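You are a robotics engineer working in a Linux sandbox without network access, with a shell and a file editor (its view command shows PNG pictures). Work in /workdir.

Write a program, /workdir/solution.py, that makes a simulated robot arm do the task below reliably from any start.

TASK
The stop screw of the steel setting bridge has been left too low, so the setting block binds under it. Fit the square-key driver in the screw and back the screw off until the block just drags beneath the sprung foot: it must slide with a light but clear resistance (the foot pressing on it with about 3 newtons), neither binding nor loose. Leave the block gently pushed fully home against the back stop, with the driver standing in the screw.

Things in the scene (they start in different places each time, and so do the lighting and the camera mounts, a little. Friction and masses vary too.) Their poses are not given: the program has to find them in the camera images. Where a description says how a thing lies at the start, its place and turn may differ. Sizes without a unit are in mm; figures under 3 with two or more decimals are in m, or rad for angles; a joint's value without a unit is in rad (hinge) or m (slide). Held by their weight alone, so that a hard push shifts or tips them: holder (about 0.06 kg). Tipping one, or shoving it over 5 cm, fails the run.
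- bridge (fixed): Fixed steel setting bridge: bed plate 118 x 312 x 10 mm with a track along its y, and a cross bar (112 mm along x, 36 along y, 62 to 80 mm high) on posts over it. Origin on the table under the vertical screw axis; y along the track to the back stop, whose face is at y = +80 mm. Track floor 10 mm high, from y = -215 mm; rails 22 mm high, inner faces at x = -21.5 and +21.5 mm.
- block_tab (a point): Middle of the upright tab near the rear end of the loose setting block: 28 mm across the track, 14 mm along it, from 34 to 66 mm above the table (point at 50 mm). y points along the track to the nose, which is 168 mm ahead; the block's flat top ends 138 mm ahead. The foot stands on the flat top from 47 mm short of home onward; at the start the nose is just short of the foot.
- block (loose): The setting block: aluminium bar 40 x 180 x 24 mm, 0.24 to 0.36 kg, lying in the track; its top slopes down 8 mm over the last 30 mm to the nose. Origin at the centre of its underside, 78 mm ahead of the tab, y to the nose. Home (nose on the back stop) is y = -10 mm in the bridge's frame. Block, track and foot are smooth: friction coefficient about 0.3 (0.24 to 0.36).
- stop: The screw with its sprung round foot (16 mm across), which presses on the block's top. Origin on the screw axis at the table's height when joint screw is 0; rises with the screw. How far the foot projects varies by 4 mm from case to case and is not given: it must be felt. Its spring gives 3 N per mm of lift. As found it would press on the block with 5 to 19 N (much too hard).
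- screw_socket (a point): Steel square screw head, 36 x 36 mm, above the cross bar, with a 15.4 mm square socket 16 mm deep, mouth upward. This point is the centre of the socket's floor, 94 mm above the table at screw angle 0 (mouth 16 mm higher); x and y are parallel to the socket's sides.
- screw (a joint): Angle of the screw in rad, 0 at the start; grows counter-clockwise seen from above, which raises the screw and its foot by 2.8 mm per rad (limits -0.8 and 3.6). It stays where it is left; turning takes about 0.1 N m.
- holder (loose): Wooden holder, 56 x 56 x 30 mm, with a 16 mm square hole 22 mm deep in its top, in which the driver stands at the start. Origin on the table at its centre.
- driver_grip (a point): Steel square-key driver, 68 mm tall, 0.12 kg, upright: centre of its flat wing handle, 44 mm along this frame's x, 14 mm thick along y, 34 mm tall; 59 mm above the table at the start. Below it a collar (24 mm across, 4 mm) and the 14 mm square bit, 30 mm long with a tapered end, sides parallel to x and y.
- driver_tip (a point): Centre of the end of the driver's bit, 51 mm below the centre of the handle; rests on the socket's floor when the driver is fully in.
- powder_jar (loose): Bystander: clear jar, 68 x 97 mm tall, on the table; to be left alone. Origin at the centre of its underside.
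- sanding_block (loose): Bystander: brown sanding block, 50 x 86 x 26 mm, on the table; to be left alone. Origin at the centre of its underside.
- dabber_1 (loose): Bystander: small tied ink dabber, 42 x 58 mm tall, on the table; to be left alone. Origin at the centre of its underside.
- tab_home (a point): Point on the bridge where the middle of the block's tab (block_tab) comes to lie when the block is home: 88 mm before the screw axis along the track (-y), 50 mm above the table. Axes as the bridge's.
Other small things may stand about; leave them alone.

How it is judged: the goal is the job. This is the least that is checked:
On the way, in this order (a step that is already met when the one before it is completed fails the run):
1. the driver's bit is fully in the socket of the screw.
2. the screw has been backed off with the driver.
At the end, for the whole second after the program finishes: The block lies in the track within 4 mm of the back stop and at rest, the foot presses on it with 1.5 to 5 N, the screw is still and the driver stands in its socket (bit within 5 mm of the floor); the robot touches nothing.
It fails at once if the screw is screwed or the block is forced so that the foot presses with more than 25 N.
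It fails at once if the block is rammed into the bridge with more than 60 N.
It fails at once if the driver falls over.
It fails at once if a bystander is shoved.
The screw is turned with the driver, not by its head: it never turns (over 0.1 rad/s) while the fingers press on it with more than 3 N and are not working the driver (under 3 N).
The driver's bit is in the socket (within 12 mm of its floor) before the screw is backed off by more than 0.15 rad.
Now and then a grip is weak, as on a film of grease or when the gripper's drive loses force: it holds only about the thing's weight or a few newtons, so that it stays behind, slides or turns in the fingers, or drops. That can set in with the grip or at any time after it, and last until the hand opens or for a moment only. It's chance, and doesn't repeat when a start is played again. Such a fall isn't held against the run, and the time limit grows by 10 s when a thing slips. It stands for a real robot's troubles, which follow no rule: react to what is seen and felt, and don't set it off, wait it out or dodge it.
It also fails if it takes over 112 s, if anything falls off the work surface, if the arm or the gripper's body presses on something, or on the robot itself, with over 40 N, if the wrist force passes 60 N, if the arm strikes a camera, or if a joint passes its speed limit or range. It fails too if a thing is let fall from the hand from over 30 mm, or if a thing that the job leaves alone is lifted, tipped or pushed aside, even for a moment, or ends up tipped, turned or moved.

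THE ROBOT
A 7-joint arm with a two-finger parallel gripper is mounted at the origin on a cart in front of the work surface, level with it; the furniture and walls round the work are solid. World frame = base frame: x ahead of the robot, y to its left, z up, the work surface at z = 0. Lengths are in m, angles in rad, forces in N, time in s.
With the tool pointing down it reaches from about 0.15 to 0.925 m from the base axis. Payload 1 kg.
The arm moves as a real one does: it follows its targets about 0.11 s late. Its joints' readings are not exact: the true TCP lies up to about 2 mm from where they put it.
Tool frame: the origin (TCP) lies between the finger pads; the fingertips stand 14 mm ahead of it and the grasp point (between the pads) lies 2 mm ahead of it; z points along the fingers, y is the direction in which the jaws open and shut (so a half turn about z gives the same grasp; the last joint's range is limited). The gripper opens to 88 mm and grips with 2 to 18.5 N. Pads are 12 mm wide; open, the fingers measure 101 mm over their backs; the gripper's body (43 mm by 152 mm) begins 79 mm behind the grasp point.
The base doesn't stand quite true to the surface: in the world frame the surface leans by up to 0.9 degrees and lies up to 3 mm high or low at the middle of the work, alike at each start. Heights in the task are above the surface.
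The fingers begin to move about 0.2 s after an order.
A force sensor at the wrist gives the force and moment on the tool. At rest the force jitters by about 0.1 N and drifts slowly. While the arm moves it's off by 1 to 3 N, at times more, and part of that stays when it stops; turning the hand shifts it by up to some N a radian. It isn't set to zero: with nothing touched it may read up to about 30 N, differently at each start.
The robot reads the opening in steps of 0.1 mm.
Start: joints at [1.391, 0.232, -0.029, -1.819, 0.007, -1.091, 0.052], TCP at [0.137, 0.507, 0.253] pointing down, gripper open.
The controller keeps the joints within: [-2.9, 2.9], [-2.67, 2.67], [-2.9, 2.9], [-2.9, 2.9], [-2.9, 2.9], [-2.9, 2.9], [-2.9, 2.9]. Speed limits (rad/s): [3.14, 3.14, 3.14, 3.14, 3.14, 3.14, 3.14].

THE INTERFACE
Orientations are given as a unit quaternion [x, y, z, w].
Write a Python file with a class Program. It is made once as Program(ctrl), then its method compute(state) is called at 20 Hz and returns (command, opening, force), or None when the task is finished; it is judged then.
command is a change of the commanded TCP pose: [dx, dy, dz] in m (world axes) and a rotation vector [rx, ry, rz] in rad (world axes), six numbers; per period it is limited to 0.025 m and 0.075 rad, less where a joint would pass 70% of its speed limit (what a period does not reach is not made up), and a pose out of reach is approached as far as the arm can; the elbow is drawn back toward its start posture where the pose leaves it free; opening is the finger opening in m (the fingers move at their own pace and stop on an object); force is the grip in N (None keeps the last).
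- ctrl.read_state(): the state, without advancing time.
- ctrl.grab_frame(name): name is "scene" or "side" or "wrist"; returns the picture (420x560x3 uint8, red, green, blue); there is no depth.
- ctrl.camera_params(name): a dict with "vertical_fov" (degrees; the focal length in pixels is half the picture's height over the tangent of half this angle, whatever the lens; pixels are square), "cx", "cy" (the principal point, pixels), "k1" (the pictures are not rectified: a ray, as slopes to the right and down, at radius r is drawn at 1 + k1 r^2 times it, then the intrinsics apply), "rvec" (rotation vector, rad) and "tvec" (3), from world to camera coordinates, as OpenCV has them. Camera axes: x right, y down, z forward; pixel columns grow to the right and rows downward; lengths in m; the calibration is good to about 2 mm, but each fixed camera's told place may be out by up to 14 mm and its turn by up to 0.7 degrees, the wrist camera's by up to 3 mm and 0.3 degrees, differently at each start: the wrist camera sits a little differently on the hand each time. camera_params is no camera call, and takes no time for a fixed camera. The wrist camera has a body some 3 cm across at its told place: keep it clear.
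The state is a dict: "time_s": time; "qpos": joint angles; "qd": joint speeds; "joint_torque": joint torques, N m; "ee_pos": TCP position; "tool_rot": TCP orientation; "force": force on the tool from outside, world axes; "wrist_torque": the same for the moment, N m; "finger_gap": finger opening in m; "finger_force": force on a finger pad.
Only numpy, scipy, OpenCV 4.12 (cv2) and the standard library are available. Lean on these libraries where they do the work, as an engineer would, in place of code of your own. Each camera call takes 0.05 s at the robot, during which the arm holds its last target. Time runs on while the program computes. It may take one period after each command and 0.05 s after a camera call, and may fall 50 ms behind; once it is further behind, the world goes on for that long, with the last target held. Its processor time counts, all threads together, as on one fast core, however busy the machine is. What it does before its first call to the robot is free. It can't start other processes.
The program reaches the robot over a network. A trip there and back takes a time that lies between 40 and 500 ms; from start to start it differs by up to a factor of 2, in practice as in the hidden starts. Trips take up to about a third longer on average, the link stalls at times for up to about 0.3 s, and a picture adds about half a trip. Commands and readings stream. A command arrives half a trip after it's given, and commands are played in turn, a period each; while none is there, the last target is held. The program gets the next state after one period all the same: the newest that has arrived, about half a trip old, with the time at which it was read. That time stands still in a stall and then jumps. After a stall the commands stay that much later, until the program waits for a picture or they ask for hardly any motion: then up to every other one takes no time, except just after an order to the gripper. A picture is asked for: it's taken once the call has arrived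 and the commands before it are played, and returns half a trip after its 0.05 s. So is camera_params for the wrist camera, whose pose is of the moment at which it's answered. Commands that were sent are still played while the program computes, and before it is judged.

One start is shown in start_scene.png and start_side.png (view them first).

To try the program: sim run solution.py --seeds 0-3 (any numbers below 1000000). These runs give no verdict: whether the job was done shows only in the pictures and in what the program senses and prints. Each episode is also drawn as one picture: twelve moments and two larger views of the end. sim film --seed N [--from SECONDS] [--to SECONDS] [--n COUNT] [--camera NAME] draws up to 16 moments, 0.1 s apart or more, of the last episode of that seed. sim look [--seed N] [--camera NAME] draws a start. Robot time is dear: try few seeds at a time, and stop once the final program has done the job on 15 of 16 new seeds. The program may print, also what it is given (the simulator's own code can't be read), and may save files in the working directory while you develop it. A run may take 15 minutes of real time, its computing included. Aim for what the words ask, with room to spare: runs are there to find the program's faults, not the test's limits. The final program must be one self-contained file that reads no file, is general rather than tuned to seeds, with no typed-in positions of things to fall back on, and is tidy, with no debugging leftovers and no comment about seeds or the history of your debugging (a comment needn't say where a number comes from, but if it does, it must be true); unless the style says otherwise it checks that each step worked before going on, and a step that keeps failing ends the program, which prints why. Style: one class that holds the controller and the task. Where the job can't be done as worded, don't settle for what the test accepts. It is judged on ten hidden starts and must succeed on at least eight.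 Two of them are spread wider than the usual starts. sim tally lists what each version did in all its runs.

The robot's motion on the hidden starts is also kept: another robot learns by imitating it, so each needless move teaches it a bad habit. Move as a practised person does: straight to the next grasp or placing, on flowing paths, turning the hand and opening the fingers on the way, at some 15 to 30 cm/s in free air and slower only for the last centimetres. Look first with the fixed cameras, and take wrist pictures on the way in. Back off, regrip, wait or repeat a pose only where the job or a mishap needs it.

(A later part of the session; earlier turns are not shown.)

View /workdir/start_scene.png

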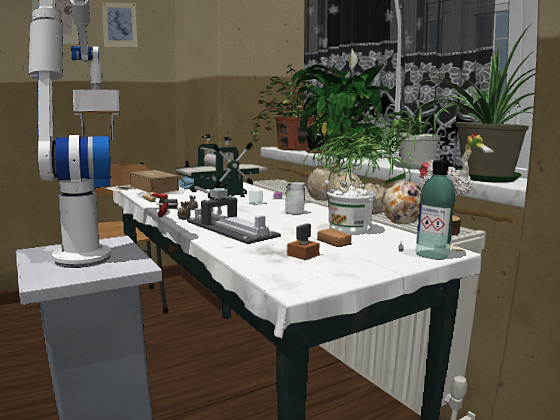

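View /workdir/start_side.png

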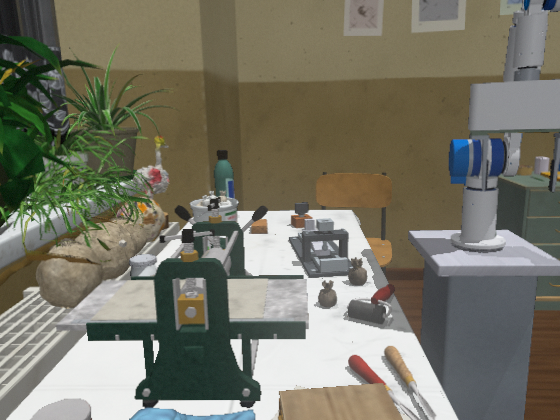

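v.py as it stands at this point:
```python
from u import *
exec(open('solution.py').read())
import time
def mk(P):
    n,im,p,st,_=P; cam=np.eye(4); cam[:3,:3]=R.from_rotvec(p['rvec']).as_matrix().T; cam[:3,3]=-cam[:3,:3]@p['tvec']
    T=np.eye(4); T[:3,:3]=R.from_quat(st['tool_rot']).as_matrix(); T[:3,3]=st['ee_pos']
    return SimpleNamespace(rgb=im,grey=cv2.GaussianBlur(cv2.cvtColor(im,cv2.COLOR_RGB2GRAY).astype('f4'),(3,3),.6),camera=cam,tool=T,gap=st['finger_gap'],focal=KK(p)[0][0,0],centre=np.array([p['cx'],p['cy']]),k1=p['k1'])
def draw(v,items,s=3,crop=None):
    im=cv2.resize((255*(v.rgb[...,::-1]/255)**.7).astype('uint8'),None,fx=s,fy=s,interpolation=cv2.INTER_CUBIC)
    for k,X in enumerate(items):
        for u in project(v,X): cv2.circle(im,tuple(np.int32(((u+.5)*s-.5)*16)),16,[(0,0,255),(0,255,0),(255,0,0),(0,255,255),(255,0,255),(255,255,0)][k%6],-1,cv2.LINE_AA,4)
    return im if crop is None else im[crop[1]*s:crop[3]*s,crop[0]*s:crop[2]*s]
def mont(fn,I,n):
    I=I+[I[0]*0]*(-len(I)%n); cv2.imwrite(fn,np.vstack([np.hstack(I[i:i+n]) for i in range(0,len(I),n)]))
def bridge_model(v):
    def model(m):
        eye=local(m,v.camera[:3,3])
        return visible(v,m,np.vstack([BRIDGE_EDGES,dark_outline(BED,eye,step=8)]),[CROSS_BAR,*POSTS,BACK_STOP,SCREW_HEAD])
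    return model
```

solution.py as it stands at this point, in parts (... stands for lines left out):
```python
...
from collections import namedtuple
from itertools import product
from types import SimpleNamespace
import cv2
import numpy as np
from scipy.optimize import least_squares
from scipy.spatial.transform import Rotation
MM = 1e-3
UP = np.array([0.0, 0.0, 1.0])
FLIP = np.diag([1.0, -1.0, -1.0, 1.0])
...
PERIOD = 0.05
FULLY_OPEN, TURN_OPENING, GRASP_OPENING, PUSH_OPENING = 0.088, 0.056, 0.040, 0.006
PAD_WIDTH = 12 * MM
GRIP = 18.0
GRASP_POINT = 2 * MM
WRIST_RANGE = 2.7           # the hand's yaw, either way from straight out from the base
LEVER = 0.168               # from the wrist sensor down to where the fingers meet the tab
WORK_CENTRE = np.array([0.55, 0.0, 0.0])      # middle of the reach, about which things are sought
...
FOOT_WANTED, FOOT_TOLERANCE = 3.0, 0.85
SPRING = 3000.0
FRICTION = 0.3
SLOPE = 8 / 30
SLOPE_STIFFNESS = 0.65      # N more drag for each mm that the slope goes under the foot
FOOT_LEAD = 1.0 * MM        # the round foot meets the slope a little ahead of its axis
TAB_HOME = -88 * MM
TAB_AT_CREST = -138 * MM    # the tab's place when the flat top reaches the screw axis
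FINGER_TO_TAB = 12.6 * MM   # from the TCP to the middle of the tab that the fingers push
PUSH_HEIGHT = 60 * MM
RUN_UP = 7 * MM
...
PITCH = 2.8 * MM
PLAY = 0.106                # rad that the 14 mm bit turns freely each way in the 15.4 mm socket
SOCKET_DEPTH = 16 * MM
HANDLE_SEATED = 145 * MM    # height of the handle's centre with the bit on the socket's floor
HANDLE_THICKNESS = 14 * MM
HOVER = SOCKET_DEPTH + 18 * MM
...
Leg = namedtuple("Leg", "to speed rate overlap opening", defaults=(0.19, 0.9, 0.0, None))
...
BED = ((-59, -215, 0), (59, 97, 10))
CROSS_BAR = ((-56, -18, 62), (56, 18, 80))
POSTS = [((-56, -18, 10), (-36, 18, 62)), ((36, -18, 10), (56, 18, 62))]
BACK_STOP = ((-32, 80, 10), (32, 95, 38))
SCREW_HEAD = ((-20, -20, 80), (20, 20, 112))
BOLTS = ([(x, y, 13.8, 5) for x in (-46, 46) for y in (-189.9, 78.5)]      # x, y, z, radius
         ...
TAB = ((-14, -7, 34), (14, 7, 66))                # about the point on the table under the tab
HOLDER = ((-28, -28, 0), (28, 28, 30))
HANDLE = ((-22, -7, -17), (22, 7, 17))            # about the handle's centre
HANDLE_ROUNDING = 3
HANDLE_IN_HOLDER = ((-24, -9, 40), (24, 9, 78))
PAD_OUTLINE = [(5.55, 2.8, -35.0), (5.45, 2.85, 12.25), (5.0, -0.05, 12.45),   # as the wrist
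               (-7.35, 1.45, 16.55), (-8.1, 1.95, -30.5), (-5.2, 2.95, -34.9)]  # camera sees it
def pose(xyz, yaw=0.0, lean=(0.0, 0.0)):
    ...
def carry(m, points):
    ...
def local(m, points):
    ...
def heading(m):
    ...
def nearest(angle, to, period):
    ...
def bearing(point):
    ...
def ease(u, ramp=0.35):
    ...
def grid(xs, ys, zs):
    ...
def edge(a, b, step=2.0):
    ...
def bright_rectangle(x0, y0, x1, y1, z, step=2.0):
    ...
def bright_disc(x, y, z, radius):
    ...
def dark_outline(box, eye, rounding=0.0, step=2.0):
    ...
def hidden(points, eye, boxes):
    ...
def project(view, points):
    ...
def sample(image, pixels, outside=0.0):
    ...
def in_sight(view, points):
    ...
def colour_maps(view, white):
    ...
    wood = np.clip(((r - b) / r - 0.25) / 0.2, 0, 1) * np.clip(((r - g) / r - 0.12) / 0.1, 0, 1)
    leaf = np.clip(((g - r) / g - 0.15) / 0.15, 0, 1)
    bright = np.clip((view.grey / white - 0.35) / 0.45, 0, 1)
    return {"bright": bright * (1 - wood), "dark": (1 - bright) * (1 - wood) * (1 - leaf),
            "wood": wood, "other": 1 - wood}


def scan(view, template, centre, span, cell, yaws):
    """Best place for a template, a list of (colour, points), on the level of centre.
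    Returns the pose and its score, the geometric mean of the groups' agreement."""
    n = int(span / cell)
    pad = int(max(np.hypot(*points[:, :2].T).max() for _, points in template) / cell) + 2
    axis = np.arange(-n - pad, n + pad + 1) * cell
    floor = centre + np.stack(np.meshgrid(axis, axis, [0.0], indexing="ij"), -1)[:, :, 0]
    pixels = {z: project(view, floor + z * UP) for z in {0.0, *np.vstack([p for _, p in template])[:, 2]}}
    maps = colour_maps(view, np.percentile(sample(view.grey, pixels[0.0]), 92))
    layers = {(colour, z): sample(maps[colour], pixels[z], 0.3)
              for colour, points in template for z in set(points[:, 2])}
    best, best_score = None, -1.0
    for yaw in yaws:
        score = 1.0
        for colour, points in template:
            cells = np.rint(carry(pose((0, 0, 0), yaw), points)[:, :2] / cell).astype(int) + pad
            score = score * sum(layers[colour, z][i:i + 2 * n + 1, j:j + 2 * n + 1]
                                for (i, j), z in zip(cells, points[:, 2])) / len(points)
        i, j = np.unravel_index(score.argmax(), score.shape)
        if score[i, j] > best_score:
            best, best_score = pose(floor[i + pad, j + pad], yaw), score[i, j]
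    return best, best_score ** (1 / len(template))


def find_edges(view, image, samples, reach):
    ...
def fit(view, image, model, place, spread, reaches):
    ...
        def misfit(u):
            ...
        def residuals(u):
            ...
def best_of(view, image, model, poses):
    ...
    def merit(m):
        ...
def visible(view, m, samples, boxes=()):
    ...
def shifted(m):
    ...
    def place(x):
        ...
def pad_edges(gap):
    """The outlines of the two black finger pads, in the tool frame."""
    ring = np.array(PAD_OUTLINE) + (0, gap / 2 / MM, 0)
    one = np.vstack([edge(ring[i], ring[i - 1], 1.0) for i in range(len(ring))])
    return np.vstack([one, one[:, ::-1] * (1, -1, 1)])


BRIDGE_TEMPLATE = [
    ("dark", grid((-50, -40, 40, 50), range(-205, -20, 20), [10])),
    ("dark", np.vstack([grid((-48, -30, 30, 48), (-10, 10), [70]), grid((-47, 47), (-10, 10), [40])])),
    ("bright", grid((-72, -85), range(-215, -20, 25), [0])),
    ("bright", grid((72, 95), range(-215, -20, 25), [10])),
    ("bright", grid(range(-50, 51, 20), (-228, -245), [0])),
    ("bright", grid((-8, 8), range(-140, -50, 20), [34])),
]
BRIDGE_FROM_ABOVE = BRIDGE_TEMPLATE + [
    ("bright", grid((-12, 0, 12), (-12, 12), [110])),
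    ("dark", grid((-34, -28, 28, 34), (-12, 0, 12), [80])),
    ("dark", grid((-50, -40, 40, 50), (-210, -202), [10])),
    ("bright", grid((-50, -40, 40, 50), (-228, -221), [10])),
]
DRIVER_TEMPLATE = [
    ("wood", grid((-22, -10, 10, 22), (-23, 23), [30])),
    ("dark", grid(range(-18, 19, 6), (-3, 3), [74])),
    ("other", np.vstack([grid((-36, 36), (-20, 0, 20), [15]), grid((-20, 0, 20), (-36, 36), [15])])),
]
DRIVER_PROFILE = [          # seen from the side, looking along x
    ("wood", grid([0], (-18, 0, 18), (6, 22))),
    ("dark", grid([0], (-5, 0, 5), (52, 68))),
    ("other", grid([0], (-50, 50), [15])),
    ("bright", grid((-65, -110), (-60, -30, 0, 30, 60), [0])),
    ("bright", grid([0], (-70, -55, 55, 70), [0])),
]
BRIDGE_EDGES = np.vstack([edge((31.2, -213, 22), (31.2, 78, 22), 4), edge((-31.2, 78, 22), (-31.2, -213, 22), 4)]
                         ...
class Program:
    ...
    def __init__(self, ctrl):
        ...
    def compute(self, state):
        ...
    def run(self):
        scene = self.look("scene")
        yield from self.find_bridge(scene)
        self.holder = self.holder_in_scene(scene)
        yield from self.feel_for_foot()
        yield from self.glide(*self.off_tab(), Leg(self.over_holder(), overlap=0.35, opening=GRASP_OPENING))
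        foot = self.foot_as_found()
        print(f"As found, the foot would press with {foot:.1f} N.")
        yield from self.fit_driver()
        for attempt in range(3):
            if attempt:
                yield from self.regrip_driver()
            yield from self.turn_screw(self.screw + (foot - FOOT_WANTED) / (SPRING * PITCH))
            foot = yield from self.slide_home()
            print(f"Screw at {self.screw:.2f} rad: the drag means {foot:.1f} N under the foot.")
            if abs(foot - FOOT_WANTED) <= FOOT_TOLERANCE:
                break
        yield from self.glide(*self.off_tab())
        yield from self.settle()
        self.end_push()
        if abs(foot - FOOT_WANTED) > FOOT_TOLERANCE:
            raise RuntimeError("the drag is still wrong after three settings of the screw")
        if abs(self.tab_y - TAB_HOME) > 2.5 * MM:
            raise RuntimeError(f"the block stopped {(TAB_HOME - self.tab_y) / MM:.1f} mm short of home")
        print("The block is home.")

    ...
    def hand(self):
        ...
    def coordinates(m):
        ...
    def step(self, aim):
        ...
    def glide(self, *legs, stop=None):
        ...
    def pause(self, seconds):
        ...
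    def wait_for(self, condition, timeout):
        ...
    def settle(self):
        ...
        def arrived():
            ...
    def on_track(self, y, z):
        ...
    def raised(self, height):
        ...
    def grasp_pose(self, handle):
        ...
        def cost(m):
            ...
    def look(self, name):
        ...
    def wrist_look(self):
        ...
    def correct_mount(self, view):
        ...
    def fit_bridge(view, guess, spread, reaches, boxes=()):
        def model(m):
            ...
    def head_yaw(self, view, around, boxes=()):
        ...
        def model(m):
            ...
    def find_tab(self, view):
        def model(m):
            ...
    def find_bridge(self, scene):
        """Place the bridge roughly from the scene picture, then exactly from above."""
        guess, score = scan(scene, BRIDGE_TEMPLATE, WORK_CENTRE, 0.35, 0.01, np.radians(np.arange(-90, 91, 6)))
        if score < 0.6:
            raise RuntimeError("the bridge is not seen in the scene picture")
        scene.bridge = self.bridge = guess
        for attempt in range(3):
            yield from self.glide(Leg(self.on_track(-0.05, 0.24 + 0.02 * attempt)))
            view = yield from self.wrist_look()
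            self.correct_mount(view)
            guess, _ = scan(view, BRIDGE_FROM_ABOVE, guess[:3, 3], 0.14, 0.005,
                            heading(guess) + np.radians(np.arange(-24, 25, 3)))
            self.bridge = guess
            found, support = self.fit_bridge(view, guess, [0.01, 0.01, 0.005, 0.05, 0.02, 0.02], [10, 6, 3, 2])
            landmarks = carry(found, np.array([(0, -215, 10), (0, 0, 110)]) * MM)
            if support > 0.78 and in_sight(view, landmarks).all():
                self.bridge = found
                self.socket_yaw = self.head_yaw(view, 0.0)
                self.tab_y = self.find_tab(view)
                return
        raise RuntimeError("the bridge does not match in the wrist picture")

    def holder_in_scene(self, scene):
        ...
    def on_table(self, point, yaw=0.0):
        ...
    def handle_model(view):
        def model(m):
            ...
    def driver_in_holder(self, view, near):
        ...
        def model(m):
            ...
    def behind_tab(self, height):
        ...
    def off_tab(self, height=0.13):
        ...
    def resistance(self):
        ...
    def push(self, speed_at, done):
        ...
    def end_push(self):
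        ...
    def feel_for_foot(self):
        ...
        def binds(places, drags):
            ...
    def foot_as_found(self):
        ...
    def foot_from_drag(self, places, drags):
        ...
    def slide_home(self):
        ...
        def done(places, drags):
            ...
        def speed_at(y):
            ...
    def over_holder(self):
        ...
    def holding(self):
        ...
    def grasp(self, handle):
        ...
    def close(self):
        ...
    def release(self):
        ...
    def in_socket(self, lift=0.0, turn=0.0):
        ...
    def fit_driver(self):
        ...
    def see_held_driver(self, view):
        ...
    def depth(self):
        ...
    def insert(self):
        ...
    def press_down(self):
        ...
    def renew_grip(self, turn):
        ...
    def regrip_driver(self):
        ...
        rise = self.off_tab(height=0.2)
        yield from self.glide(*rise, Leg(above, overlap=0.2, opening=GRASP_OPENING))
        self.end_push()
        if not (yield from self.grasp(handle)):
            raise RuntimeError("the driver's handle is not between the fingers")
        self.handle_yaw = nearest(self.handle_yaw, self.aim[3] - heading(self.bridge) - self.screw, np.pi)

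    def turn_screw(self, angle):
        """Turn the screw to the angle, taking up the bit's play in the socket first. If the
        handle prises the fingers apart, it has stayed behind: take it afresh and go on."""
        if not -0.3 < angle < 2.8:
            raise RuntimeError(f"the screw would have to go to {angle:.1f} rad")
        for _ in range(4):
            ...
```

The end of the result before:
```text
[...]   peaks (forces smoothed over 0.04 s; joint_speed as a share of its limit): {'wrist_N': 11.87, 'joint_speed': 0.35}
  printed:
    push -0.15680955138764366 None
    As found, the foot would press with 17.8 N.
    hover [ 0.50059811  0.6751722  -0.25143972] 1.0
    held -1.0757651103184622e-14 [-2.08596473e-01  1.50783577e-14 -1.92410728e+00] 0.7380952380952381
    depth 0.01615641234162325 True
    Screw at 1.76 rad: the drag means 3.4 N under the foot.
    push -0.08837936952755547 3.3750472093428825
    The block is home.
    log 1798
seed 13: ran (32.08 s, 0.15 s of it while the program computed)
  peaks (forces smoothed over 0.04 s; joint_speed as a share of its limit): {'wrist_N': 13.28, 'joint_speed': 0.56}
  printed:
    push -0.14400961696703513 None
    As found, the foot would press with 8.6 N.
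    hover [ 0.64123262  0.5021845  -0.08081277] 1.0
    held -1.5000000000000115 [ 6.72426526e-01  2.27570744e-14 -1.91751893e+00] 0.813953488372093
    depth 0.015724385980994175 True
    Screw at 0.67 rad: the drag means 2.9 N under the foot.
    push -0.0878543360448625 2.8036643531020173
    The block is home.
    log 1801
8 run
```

```bash
cd /workdir; cat > t7.py <<'E'
from v import *
L,V,T,b=pickle.load(open('d/r_1782.pkl','rb')); I=[]
for v in V[1:]:
    g,sc=scan(v,BRIDGE_FROM_ABOVE,v.b[:3,3],.14,.005,heading(v.b)+np.radians(np.arange(-24,25,3)))
    m,su=Program.fit_bridge(v,g,[0.01, 0.01, 0.005, 0.05, 0.02, 0.02], [10, 6, 3, 2]); print(g[:3,3],heading(g),sc,m[:3,3],heading(m),su)
    I.append(draw(v,[carry(g,BRIDGE_EDGES[:,0]),carry(m,BRIDGE_EDGES[:,0])],2,(120,0,420,400)))
mont('m0.png',I,3)
L,V,T,b=pickle.load(open('d/r_1790.pkl','rb'))
for l in L:
    if 'fit_driver' in l['tag'] and 13.5<l['time_s']<17.5: print(round(l['time_s'],2),l['tag'],l['ee_pos'],round(l['finger_gap']*1000,1),round(l['finger_force'],1),l['force'][2].round(1))
pp=[]
for f in (1747,1748,1750,1749,1798,1801):
    L,V,T,b=pickle.load(open('d/r_%d.pkl'%f,'rb')); pp.append((str(f),np.r_[T[0][0],T[1][0]]*1000,np.r_[T[0][1],np.minimum(T[1][1],5)]))
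plot('m1.png',pp,H=260)
E
python t7.py; sim tally | tail -4
```

View /workdir/m0.png

View /workdir/m1.png

```text
[0.455 0.085 0.   ] -0.052359877559829904 0.7215075 [0.4542 0.0756 0.0005] -0.06730571145356927 0.1392857142857143
[0.455 0.08  0.   ] -0.052359877559829904 0.70094305 [ 0.457   0.0795 -0.0031] -0.08016524464002843 0.13271604938271606
[0.475 0.06  0.   ] -0.3141592653589793 0.708551 [0.4678 0.0675 0.0002] -0.2059725640999564 0.42249240121580545
13.55 fit_driver/grasp/close/wait_for [ 0.458  -0.3457  0.0604] 39.9 0.0 -4.6
13.59 fit_driver/grasp/close/wait_for [ 0.4577 -0.3456  0.0587] 39.9 0.0 -4.8
13.62 fit_driver/grasp/close/wait_for [ 0.4576 -0.3456  0.058 ] 39.9 0.0 -5.0
13.7 fit_driver/grasp/close/wait_for [ 0.4577 -0.3455  0.0577] 39.9 0.0 -4.9
13.75 fit_driver/grasp/close/wait_for [ 0.4576 -0.3453  0.0577] 39.9 0.0 -4.9
13.78 fit_driver/grasp/close/wait_for [ 0.4575 -0.3452  0.0577] 38.7 0.0 -4.9
13.83 fit_driver/grasp/close/wait_for [ 0.4574 -0.3451  0.0577] 32.4 0.0 -4.9
13.88 fit_driver/grasp/close/wait_for [ 0.4572 -0.345   0.0577] 25.6 0.0 -5.1
13.94 fit_driver/grasp/close/wait_for [ 0.4572 -0.345   0.0577] 13.9 10.0 -4.9
14.0 fit_driver/glide [ 0.4573 -0.345   0.0577] 13.9 18.0 -4.6
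14.03 fit_driver/glide [ 0.4573 -0.3451  0.0577] 13.9 18.0 -4.5
14.07 fit_driver/glide [ 0.4574 -0.3451  0.0577] 13.9 18.0 -4.6
14.12 fit_driver/glide [ 0.4575 -0.3452  0.0577] 13.9 18.0 -4.8
14.2 fit_driver/glide [ 0.4576 -0.3453  0.0577] 14.0 10.0 -4.8
14.25 fit_driver/glide [ 0.4577 -0.3453  0.0577] 14.0 9.7 -4.8
14.29 fit_driver/glide [ 0.4577 -0.3453  0.0577] 14.0 9.7 -4.7
14.35 fit_driver/glide [ 0.4578 -0.3453  0.0577] 14.0 9.7 -4.9
14.4 fit_driver/glide [ 0.4578 -0.3453  0.0578] 14.0 9.7 -5.4
14.45 fit_driver/glide [ 0.4578 -0.3454  0.0579] 14.0 9.7 -5.5
14.49 fit_driver/glide [ 0.4576 -0.3452  0.0583] 14.0 9.7 -6.0
14.53 fit_driver/glide [ 0.4573 -0.3449  0.0598] 14.0 9.7 -6.1
14.6 fit_driver/glide [ 0.4571 -0.3447  0.066 ] 14.0 9.7 -6.3
14.64 fit_driver/glide [ 0.4573 -0.3448  0.0722] 13.9 9.7 -6.4
14.69 fit_driver/glide [ 0.4578 -0.345   0.0815] 13.9 9.7 -5.3
14.75 fit_driver/glide [ 0.4585 -0.3454  0.0938] 7.8 0.0 -5.9
14.8 fit_driver/glide [ 0.4592 -0.3457  0.1049] 2.6 0.0 -4.9
14.85 fit_driver/glide [ 0.4596 -0.3458  0.1159] 1.0 0.0 -4.9
14.88 fit_driver/glide [ 0.4599 -0.3458  0.1232] 0.5 0.0 -5.3
14.94 fit_driver/glide [ 0.4604 -0.3454  0.1357] 0.5 0.0 -3.7
14.98 fit_driver/glide [ 0.4608 -0.3446  0.1447] 0.5 0.0 -5.0
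15.05 fit_driver/glide [ 0.462  -0.3424  0.1589] 0.5 0.0 -4.6
15.08 fit_driver/glide [ 0.4628 -0.3407  0.1657] 0.5 0.0 -4.9
15.13 fit_driver/glide [ 0.4645 -0.3372  0.1752] 0.5 0.0 -3.7
15.19 fit_driver/glide [ 0.467  -0.3318  0.1841] 0.5 0.0 -4.7
15.24 fit_driver/glide [ 0.4692 -0.3266  0.1891] 0.5 0.0 -5.7
15.29 fit_driver/glide [ 0.471  -0.3216  0.1919] 0.5 0.0 -4.9
15.35 fit_driver/glide [ 0.4728 -0.3173  0.1936] 0.5 0.0 -5.2
15.39 fit_driver/glide [ 0.4736 -0.3155  0.194 ] 0.5 0.0 -5.3
15.44 fit_driver/glide [ 0.4739 -0.3146  0.1941] 0.5 0.0 -5.2
15.47 fit_driver/glide [ 0.4738 -0.3144  0.1941] 0.5 0.0 -5.1
15.54 fit_driver/glide [ 0.473  -0.3144  0.1938] 0.5 0.0 -5.3
15.59 fit_driver/glide [ 0.4724 -0.3145  0.1932] 2.6 0.0 -4.7
15.63 fit_driver/glide [ 0.4718 -0.3146  0.1922] 8.1 0.0 -4.0
15.68 fit_driver/glide [ 0.471  -0.3148  0.1903] 16.3 0.0 -4.2
15.75 fit_driver/glide [ 0.4695 -0.315   0.187 ] 28.4 0.0 -3.6
15.79 fit_driver/glide [ 0.4683 -0.3151  0.1847] 34.9 0.0 -3.9
15.86 fit_driver/glide [ 0.4665 -0.3153  0.1806] 38.8 0.0 -3.9
15.89 fit_driver/glide [ 0.4656 -0.3154  0.1786] 39.4 0.0 -4.0
15.95 fit_driver/glide [ 0.4641 -0.3155  0.1751] 39.8 0.0 -4.6
16.0 fit_driver/glide [ 0.4628 -0.3156  0.1721] 39.9 0.0 -5.7
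16.04 fit_driver/wrist_look/pause [ 0.4617 -0.3157  0.1696] 39.9 0.0 -4.8
16.08 fit_driver/wrist_look/pause [ 0.4607 -0.3159  0.1671] 39.9 0.0 -5.2
16.15 fit_driver/wrist_look/pause [ 0.4589 -0.316   0.1633] 39.9 0.0 -5.2
16.76 fit_driver/grasp/glide [ 0.456  -0.3157  0.1555] 39.9 0.0 -4.8
16.78 fit_driver/grasp/glide [ 0.456  -0.3157  0.1555] 39.9 0.0 -4.9
16.86 fit_driver/grasp/glide [ 0.4559 -0.3157  0.1554] 39.9 0.0 -4.7
16.91 fit_driver/grasp/glide [ 0.4559 -0.3157  0.1554] 39.9 0.0 -4.8
16.96 fit_driver/grasp/glide [ 0.4559 -0.3157  0.1554] 39.9 0.0 -4.9
17.0 fit_driver/grasp/glide [ 0.4559 -0.3157  0.1554] 39.9 0.0 -4.9
17.04 fit_driver/grasp/glide [ 0.4559 -0.3157  0.1554] 39.9 0.0 -5.0
17.12 fit_driver/grasp/glide [ 0.4559 -0.3158  0.1553] 39.9 0.0 -4.8
17.16 fit_driver/grasp/glide [ 0.4559 -0.3159  0.155 ] 39.9 0.0 -4.7
17.21 fit_driver/grasp/glide [ 0.456  -0.3163  0.1543] 39.9 0.0 -4.8
17.26 fit_driver/grasp/glide [ 0.4562 -0.3169  0.153 ] 39.9 0.0 -5.2
17.3 fit_driver/grasp/glide [ 0.4563 -0.3176  0.1516] 39.9 0.0 -4.6
17.35 fit_driver/grasp/glide [ 0.4564 -0.3189  0.1493] 39.9 0.0 -4.1
17.41 fit_driver/grasp/glide [ 0.4567 -0.3208  0.1455] 39.9 0.0 -3.6
17.46 fit_driver/grasp/glide [ 0.4568 -0.3222  0.1422] 39.9 0.0 -4.5
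version 3, e2.py: 4 runs, on seeds 2-5; peak wrist force 14 N, highest fall 0 mm, largest shift of a thing to be left alone 0 mm
version 4, dev.py: 4 runs, on seeds 2-5; peak wrist force 30 N, highest fall 0 mm, largest shift of a thing to be left alone 1 mm
version 5, dev.py: 8 runs, on seeds 6-13; peak wrist force 13 N, highest fall 0 mm, largest shift of a thing to be left alone 2 mm
The program as it stands hasn't run.
```

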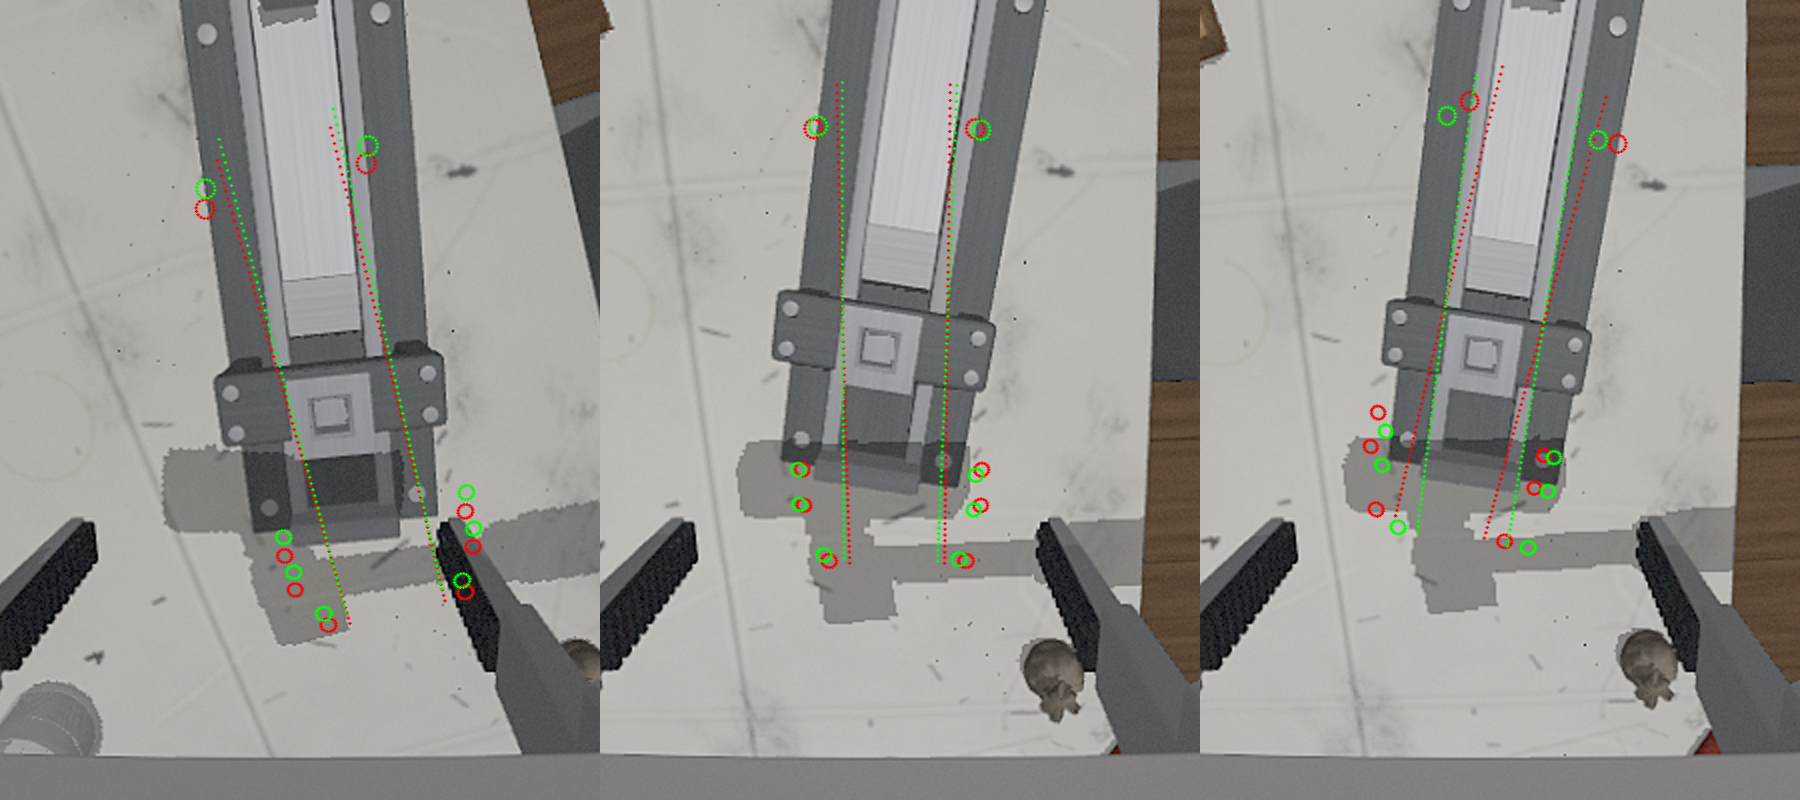

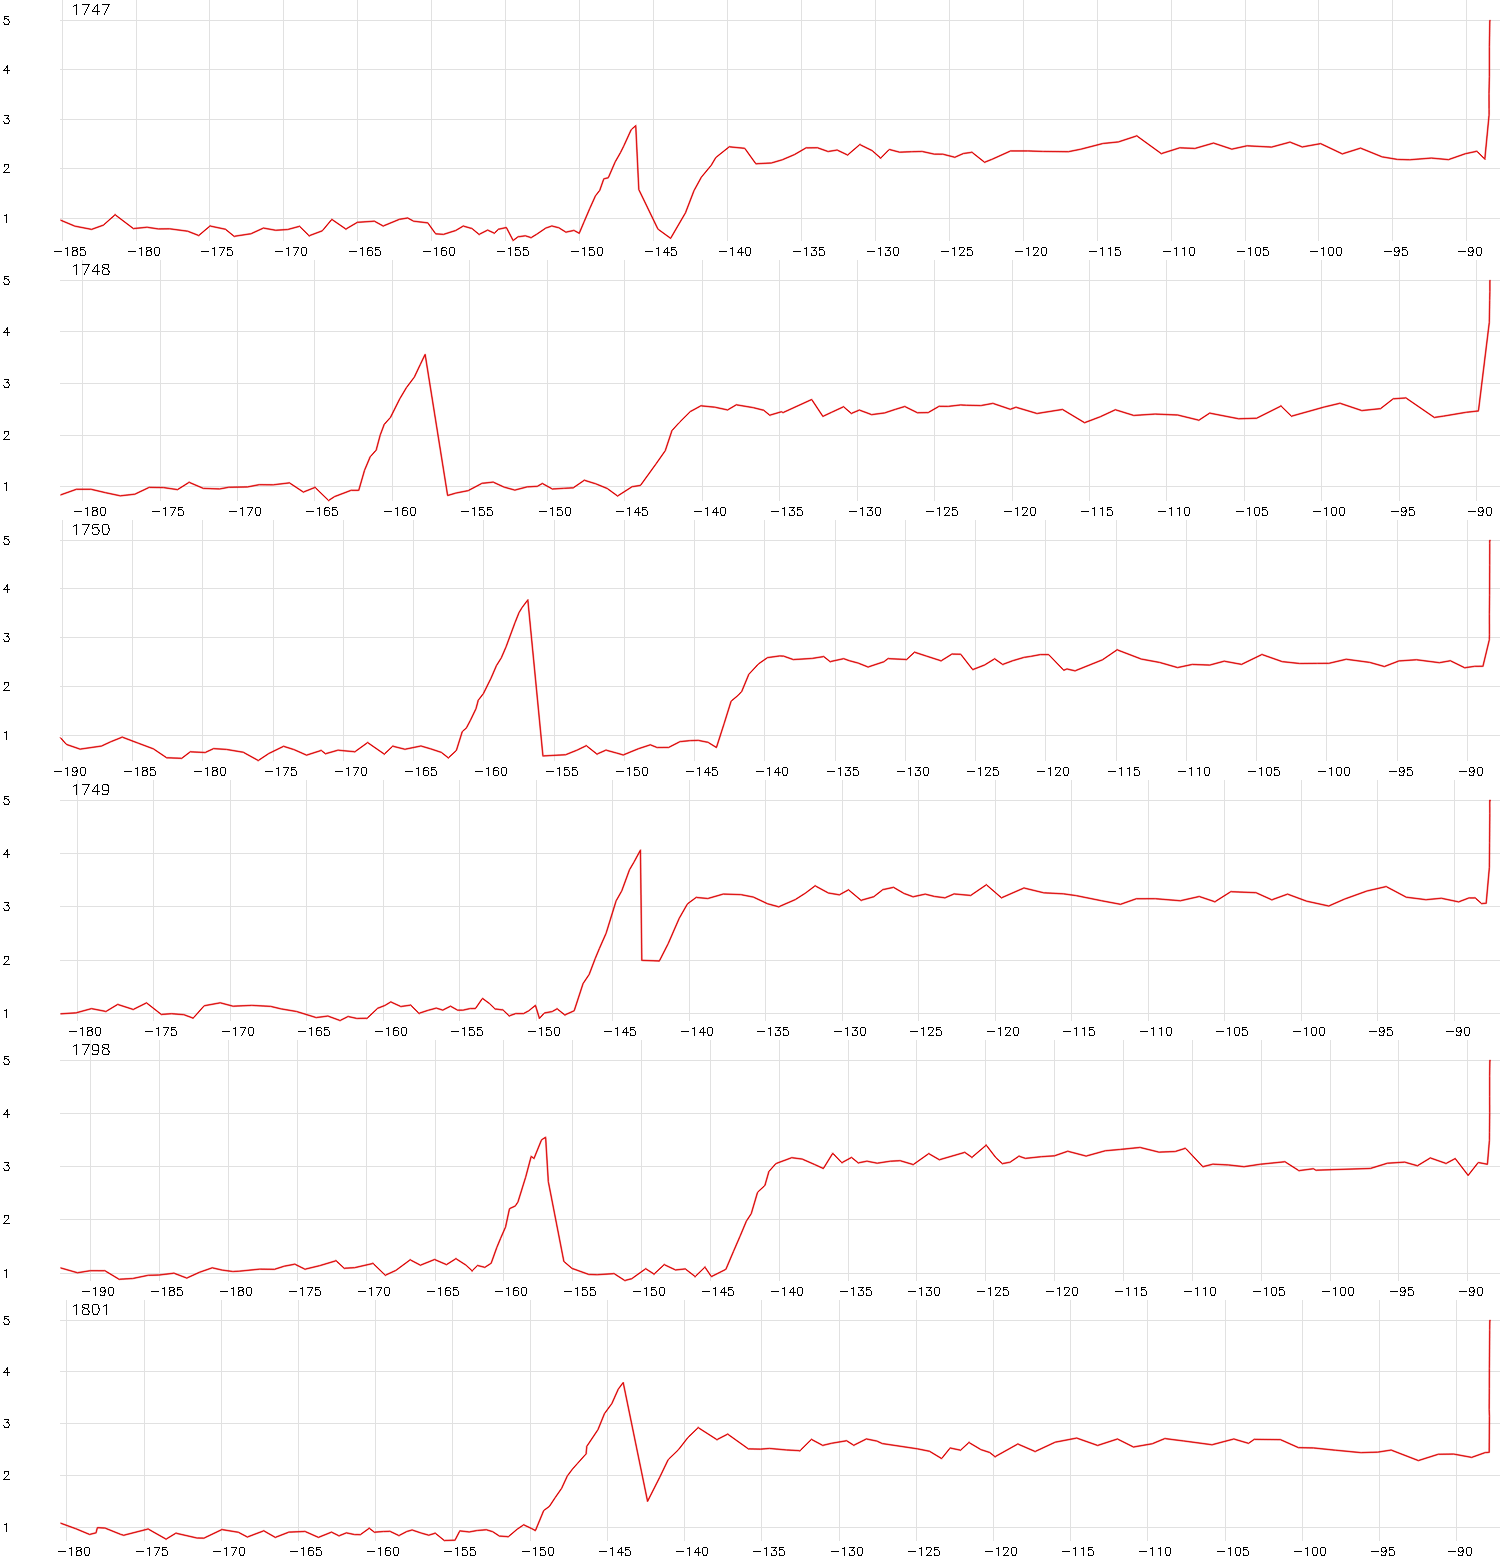

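```bash
cd /workdir; python - <<'E'
s=open('solution.py').read()
s=s.replace('''def scan(view, template, centre, span, cell, yaws):
    """Best place for a template, a list of (colour, points), on the level of centre.
    Returns the pose and its score, the geometric mean of the groups' agreement."""''','''def scan(view, template, centre, span, cell, yaws, unseen=0.3):
    """Best place for a template, a list of (colour, points), on the level of centre. Returns
    the pose and its score, the geometric mean of the groups' agreement; a point beyond the
    picture's border counts as unseen."""''').replace("pixels[z], 0.3)","pixels[z], unseen)")
s=s.replace('''    ("bright", grid((-50, -40, 40, 50), (-228, -221), [10])),
''','''    ("bright", grid((-50, -40, 40, 50), (-228, -221), [10])),
    ("dark", grid((-52, -38, 38, 52), (-12, 0, 12), [80])),
    ("dark", grid((-52, -40, 40, 52), (55, 65, 92), [10])),
    ("bright", grid((-27, 27), range(-200, -40, 20), [22])),
''').replace("np.radians(np.arange(-24, 25, 3)))","np.radians(np.arange(-24, 25, 3)), unseen=0.75)")
s=s.replace("self.on_track(-0.05, 0.24 + 0.02 * attempt)","self.on_track(-0.09, 0.26 + 0.02 * attempt)")
open('solution.py','w').write(s)
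E
cat > t8.py <<'E'
from v import *
for f in sorted(glob.glob('d/r_*')):
    L,V,T,b=pickle.load(open(f,'rb')); v=V[1]; g0=V[0].bridge
    g,sc=scan(v,BRIDGE_FROM_ABOVE,g0[:3,3],.14,.005,heading(g0)+np.radians(np.arange(-24,25,3)),.75)
    m,su=Program.fit_bridge(v,g,[0.01, 0.01, 0.005, 0.05, 0.02, 0.02], [10, 6, 3, 2]); s='%s scene err %s %.2f | scan %.2f %s su %.2f'%(f[4:8],(local(g0,m[:3,3])*1000).round()[:2],heading(m)-heading(g0),sc,(local(g,m[:3,3])*1000).round()[:2],su)
    if T:
        v=V[-1]; hand=v.tool@FLIP; model=Program.handle_model(v); h,su=fit(v,v.grey,model,lambda x:hand@pose((x[0],0,x[1]-.002)),[.002,.004],[5,3,2])
        K=[l for l in L if 'turn_screw' in l['tag']]; s+=' held %s true z %.1f'%((local(hand,h[:3,3])*1000).round(1),145-local(b,K[0]['ee_pos'])[2]*1000)
        w=V[2]; p=Program.__new__(Program); p.bridge=b; h=p.driver_in_holder(w,carry(b,local(b,w.tool[:3,3])*[1,1,0])); s+=' holder in hand %s %s yaw %.2f'%((local(w.tool@FLIP,h[:3,3])*1000).round()[:2],h[:2,3].round(2),heading(h))
    print(s)
E
python t8.py; sim film --seed 12 --from 14 --to 17 --n 12 --camera scene
```

```text
1622 scene err [-0. 43.] 0.16 | scan 0.84 [-1.  3.] su 0.97 held [-0.1  0.  -0.7] true z -2.4 holder in hand [50.  7.] [ 0.52 -0.34] yaw -0.43
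1623 scene err [ 3. -8.] 0.07 | scan 0.80 [0. 2.] su 0.97 held [-1.6 -0.  -1.2] true z -2.0 holder in hand [ 36. -13.] [ 0.38 -0.25] yaw -2.86
1624 scene err [10. -4.] -0.04 | scan 0.88 [-2.  4.] su 0.99 held [-0.9  0.  -1.2] true z -2.6 holder in hand [43. -3.] [ 0.4  -0.29] yaw -2.68
1625 scene err [-11.  44.] 0.19 | scan 0.89 [-2.  0.] su 0.99 held [-0.6  0.  -3.3] true z -3.6 holder in hand [ 51. -22.] [ 0.53 -0.4 ] yaw 3.04
picture: /workdir/pics/part_0_12.png
Traceback (most recent call last):
  File "/workdir/t8.py", line 9, in <module>
    w=V[2]; p=Program.__new__(Program); p.bridge=b; h=p.driver_in_holder(w,carry(b,local(b,w.tool[:3,3])*[1,1,0])); s+=' holder in hand %s %s yaw %.2f'%((local(w.tool@FLIP,h[:3,3])*1000).round()[:2],h[:2,3].round(2),heading(h))
                                                                                                                                                                            ~^^^^^^
TypeError: 'NoneType' object is not subscriptable
```

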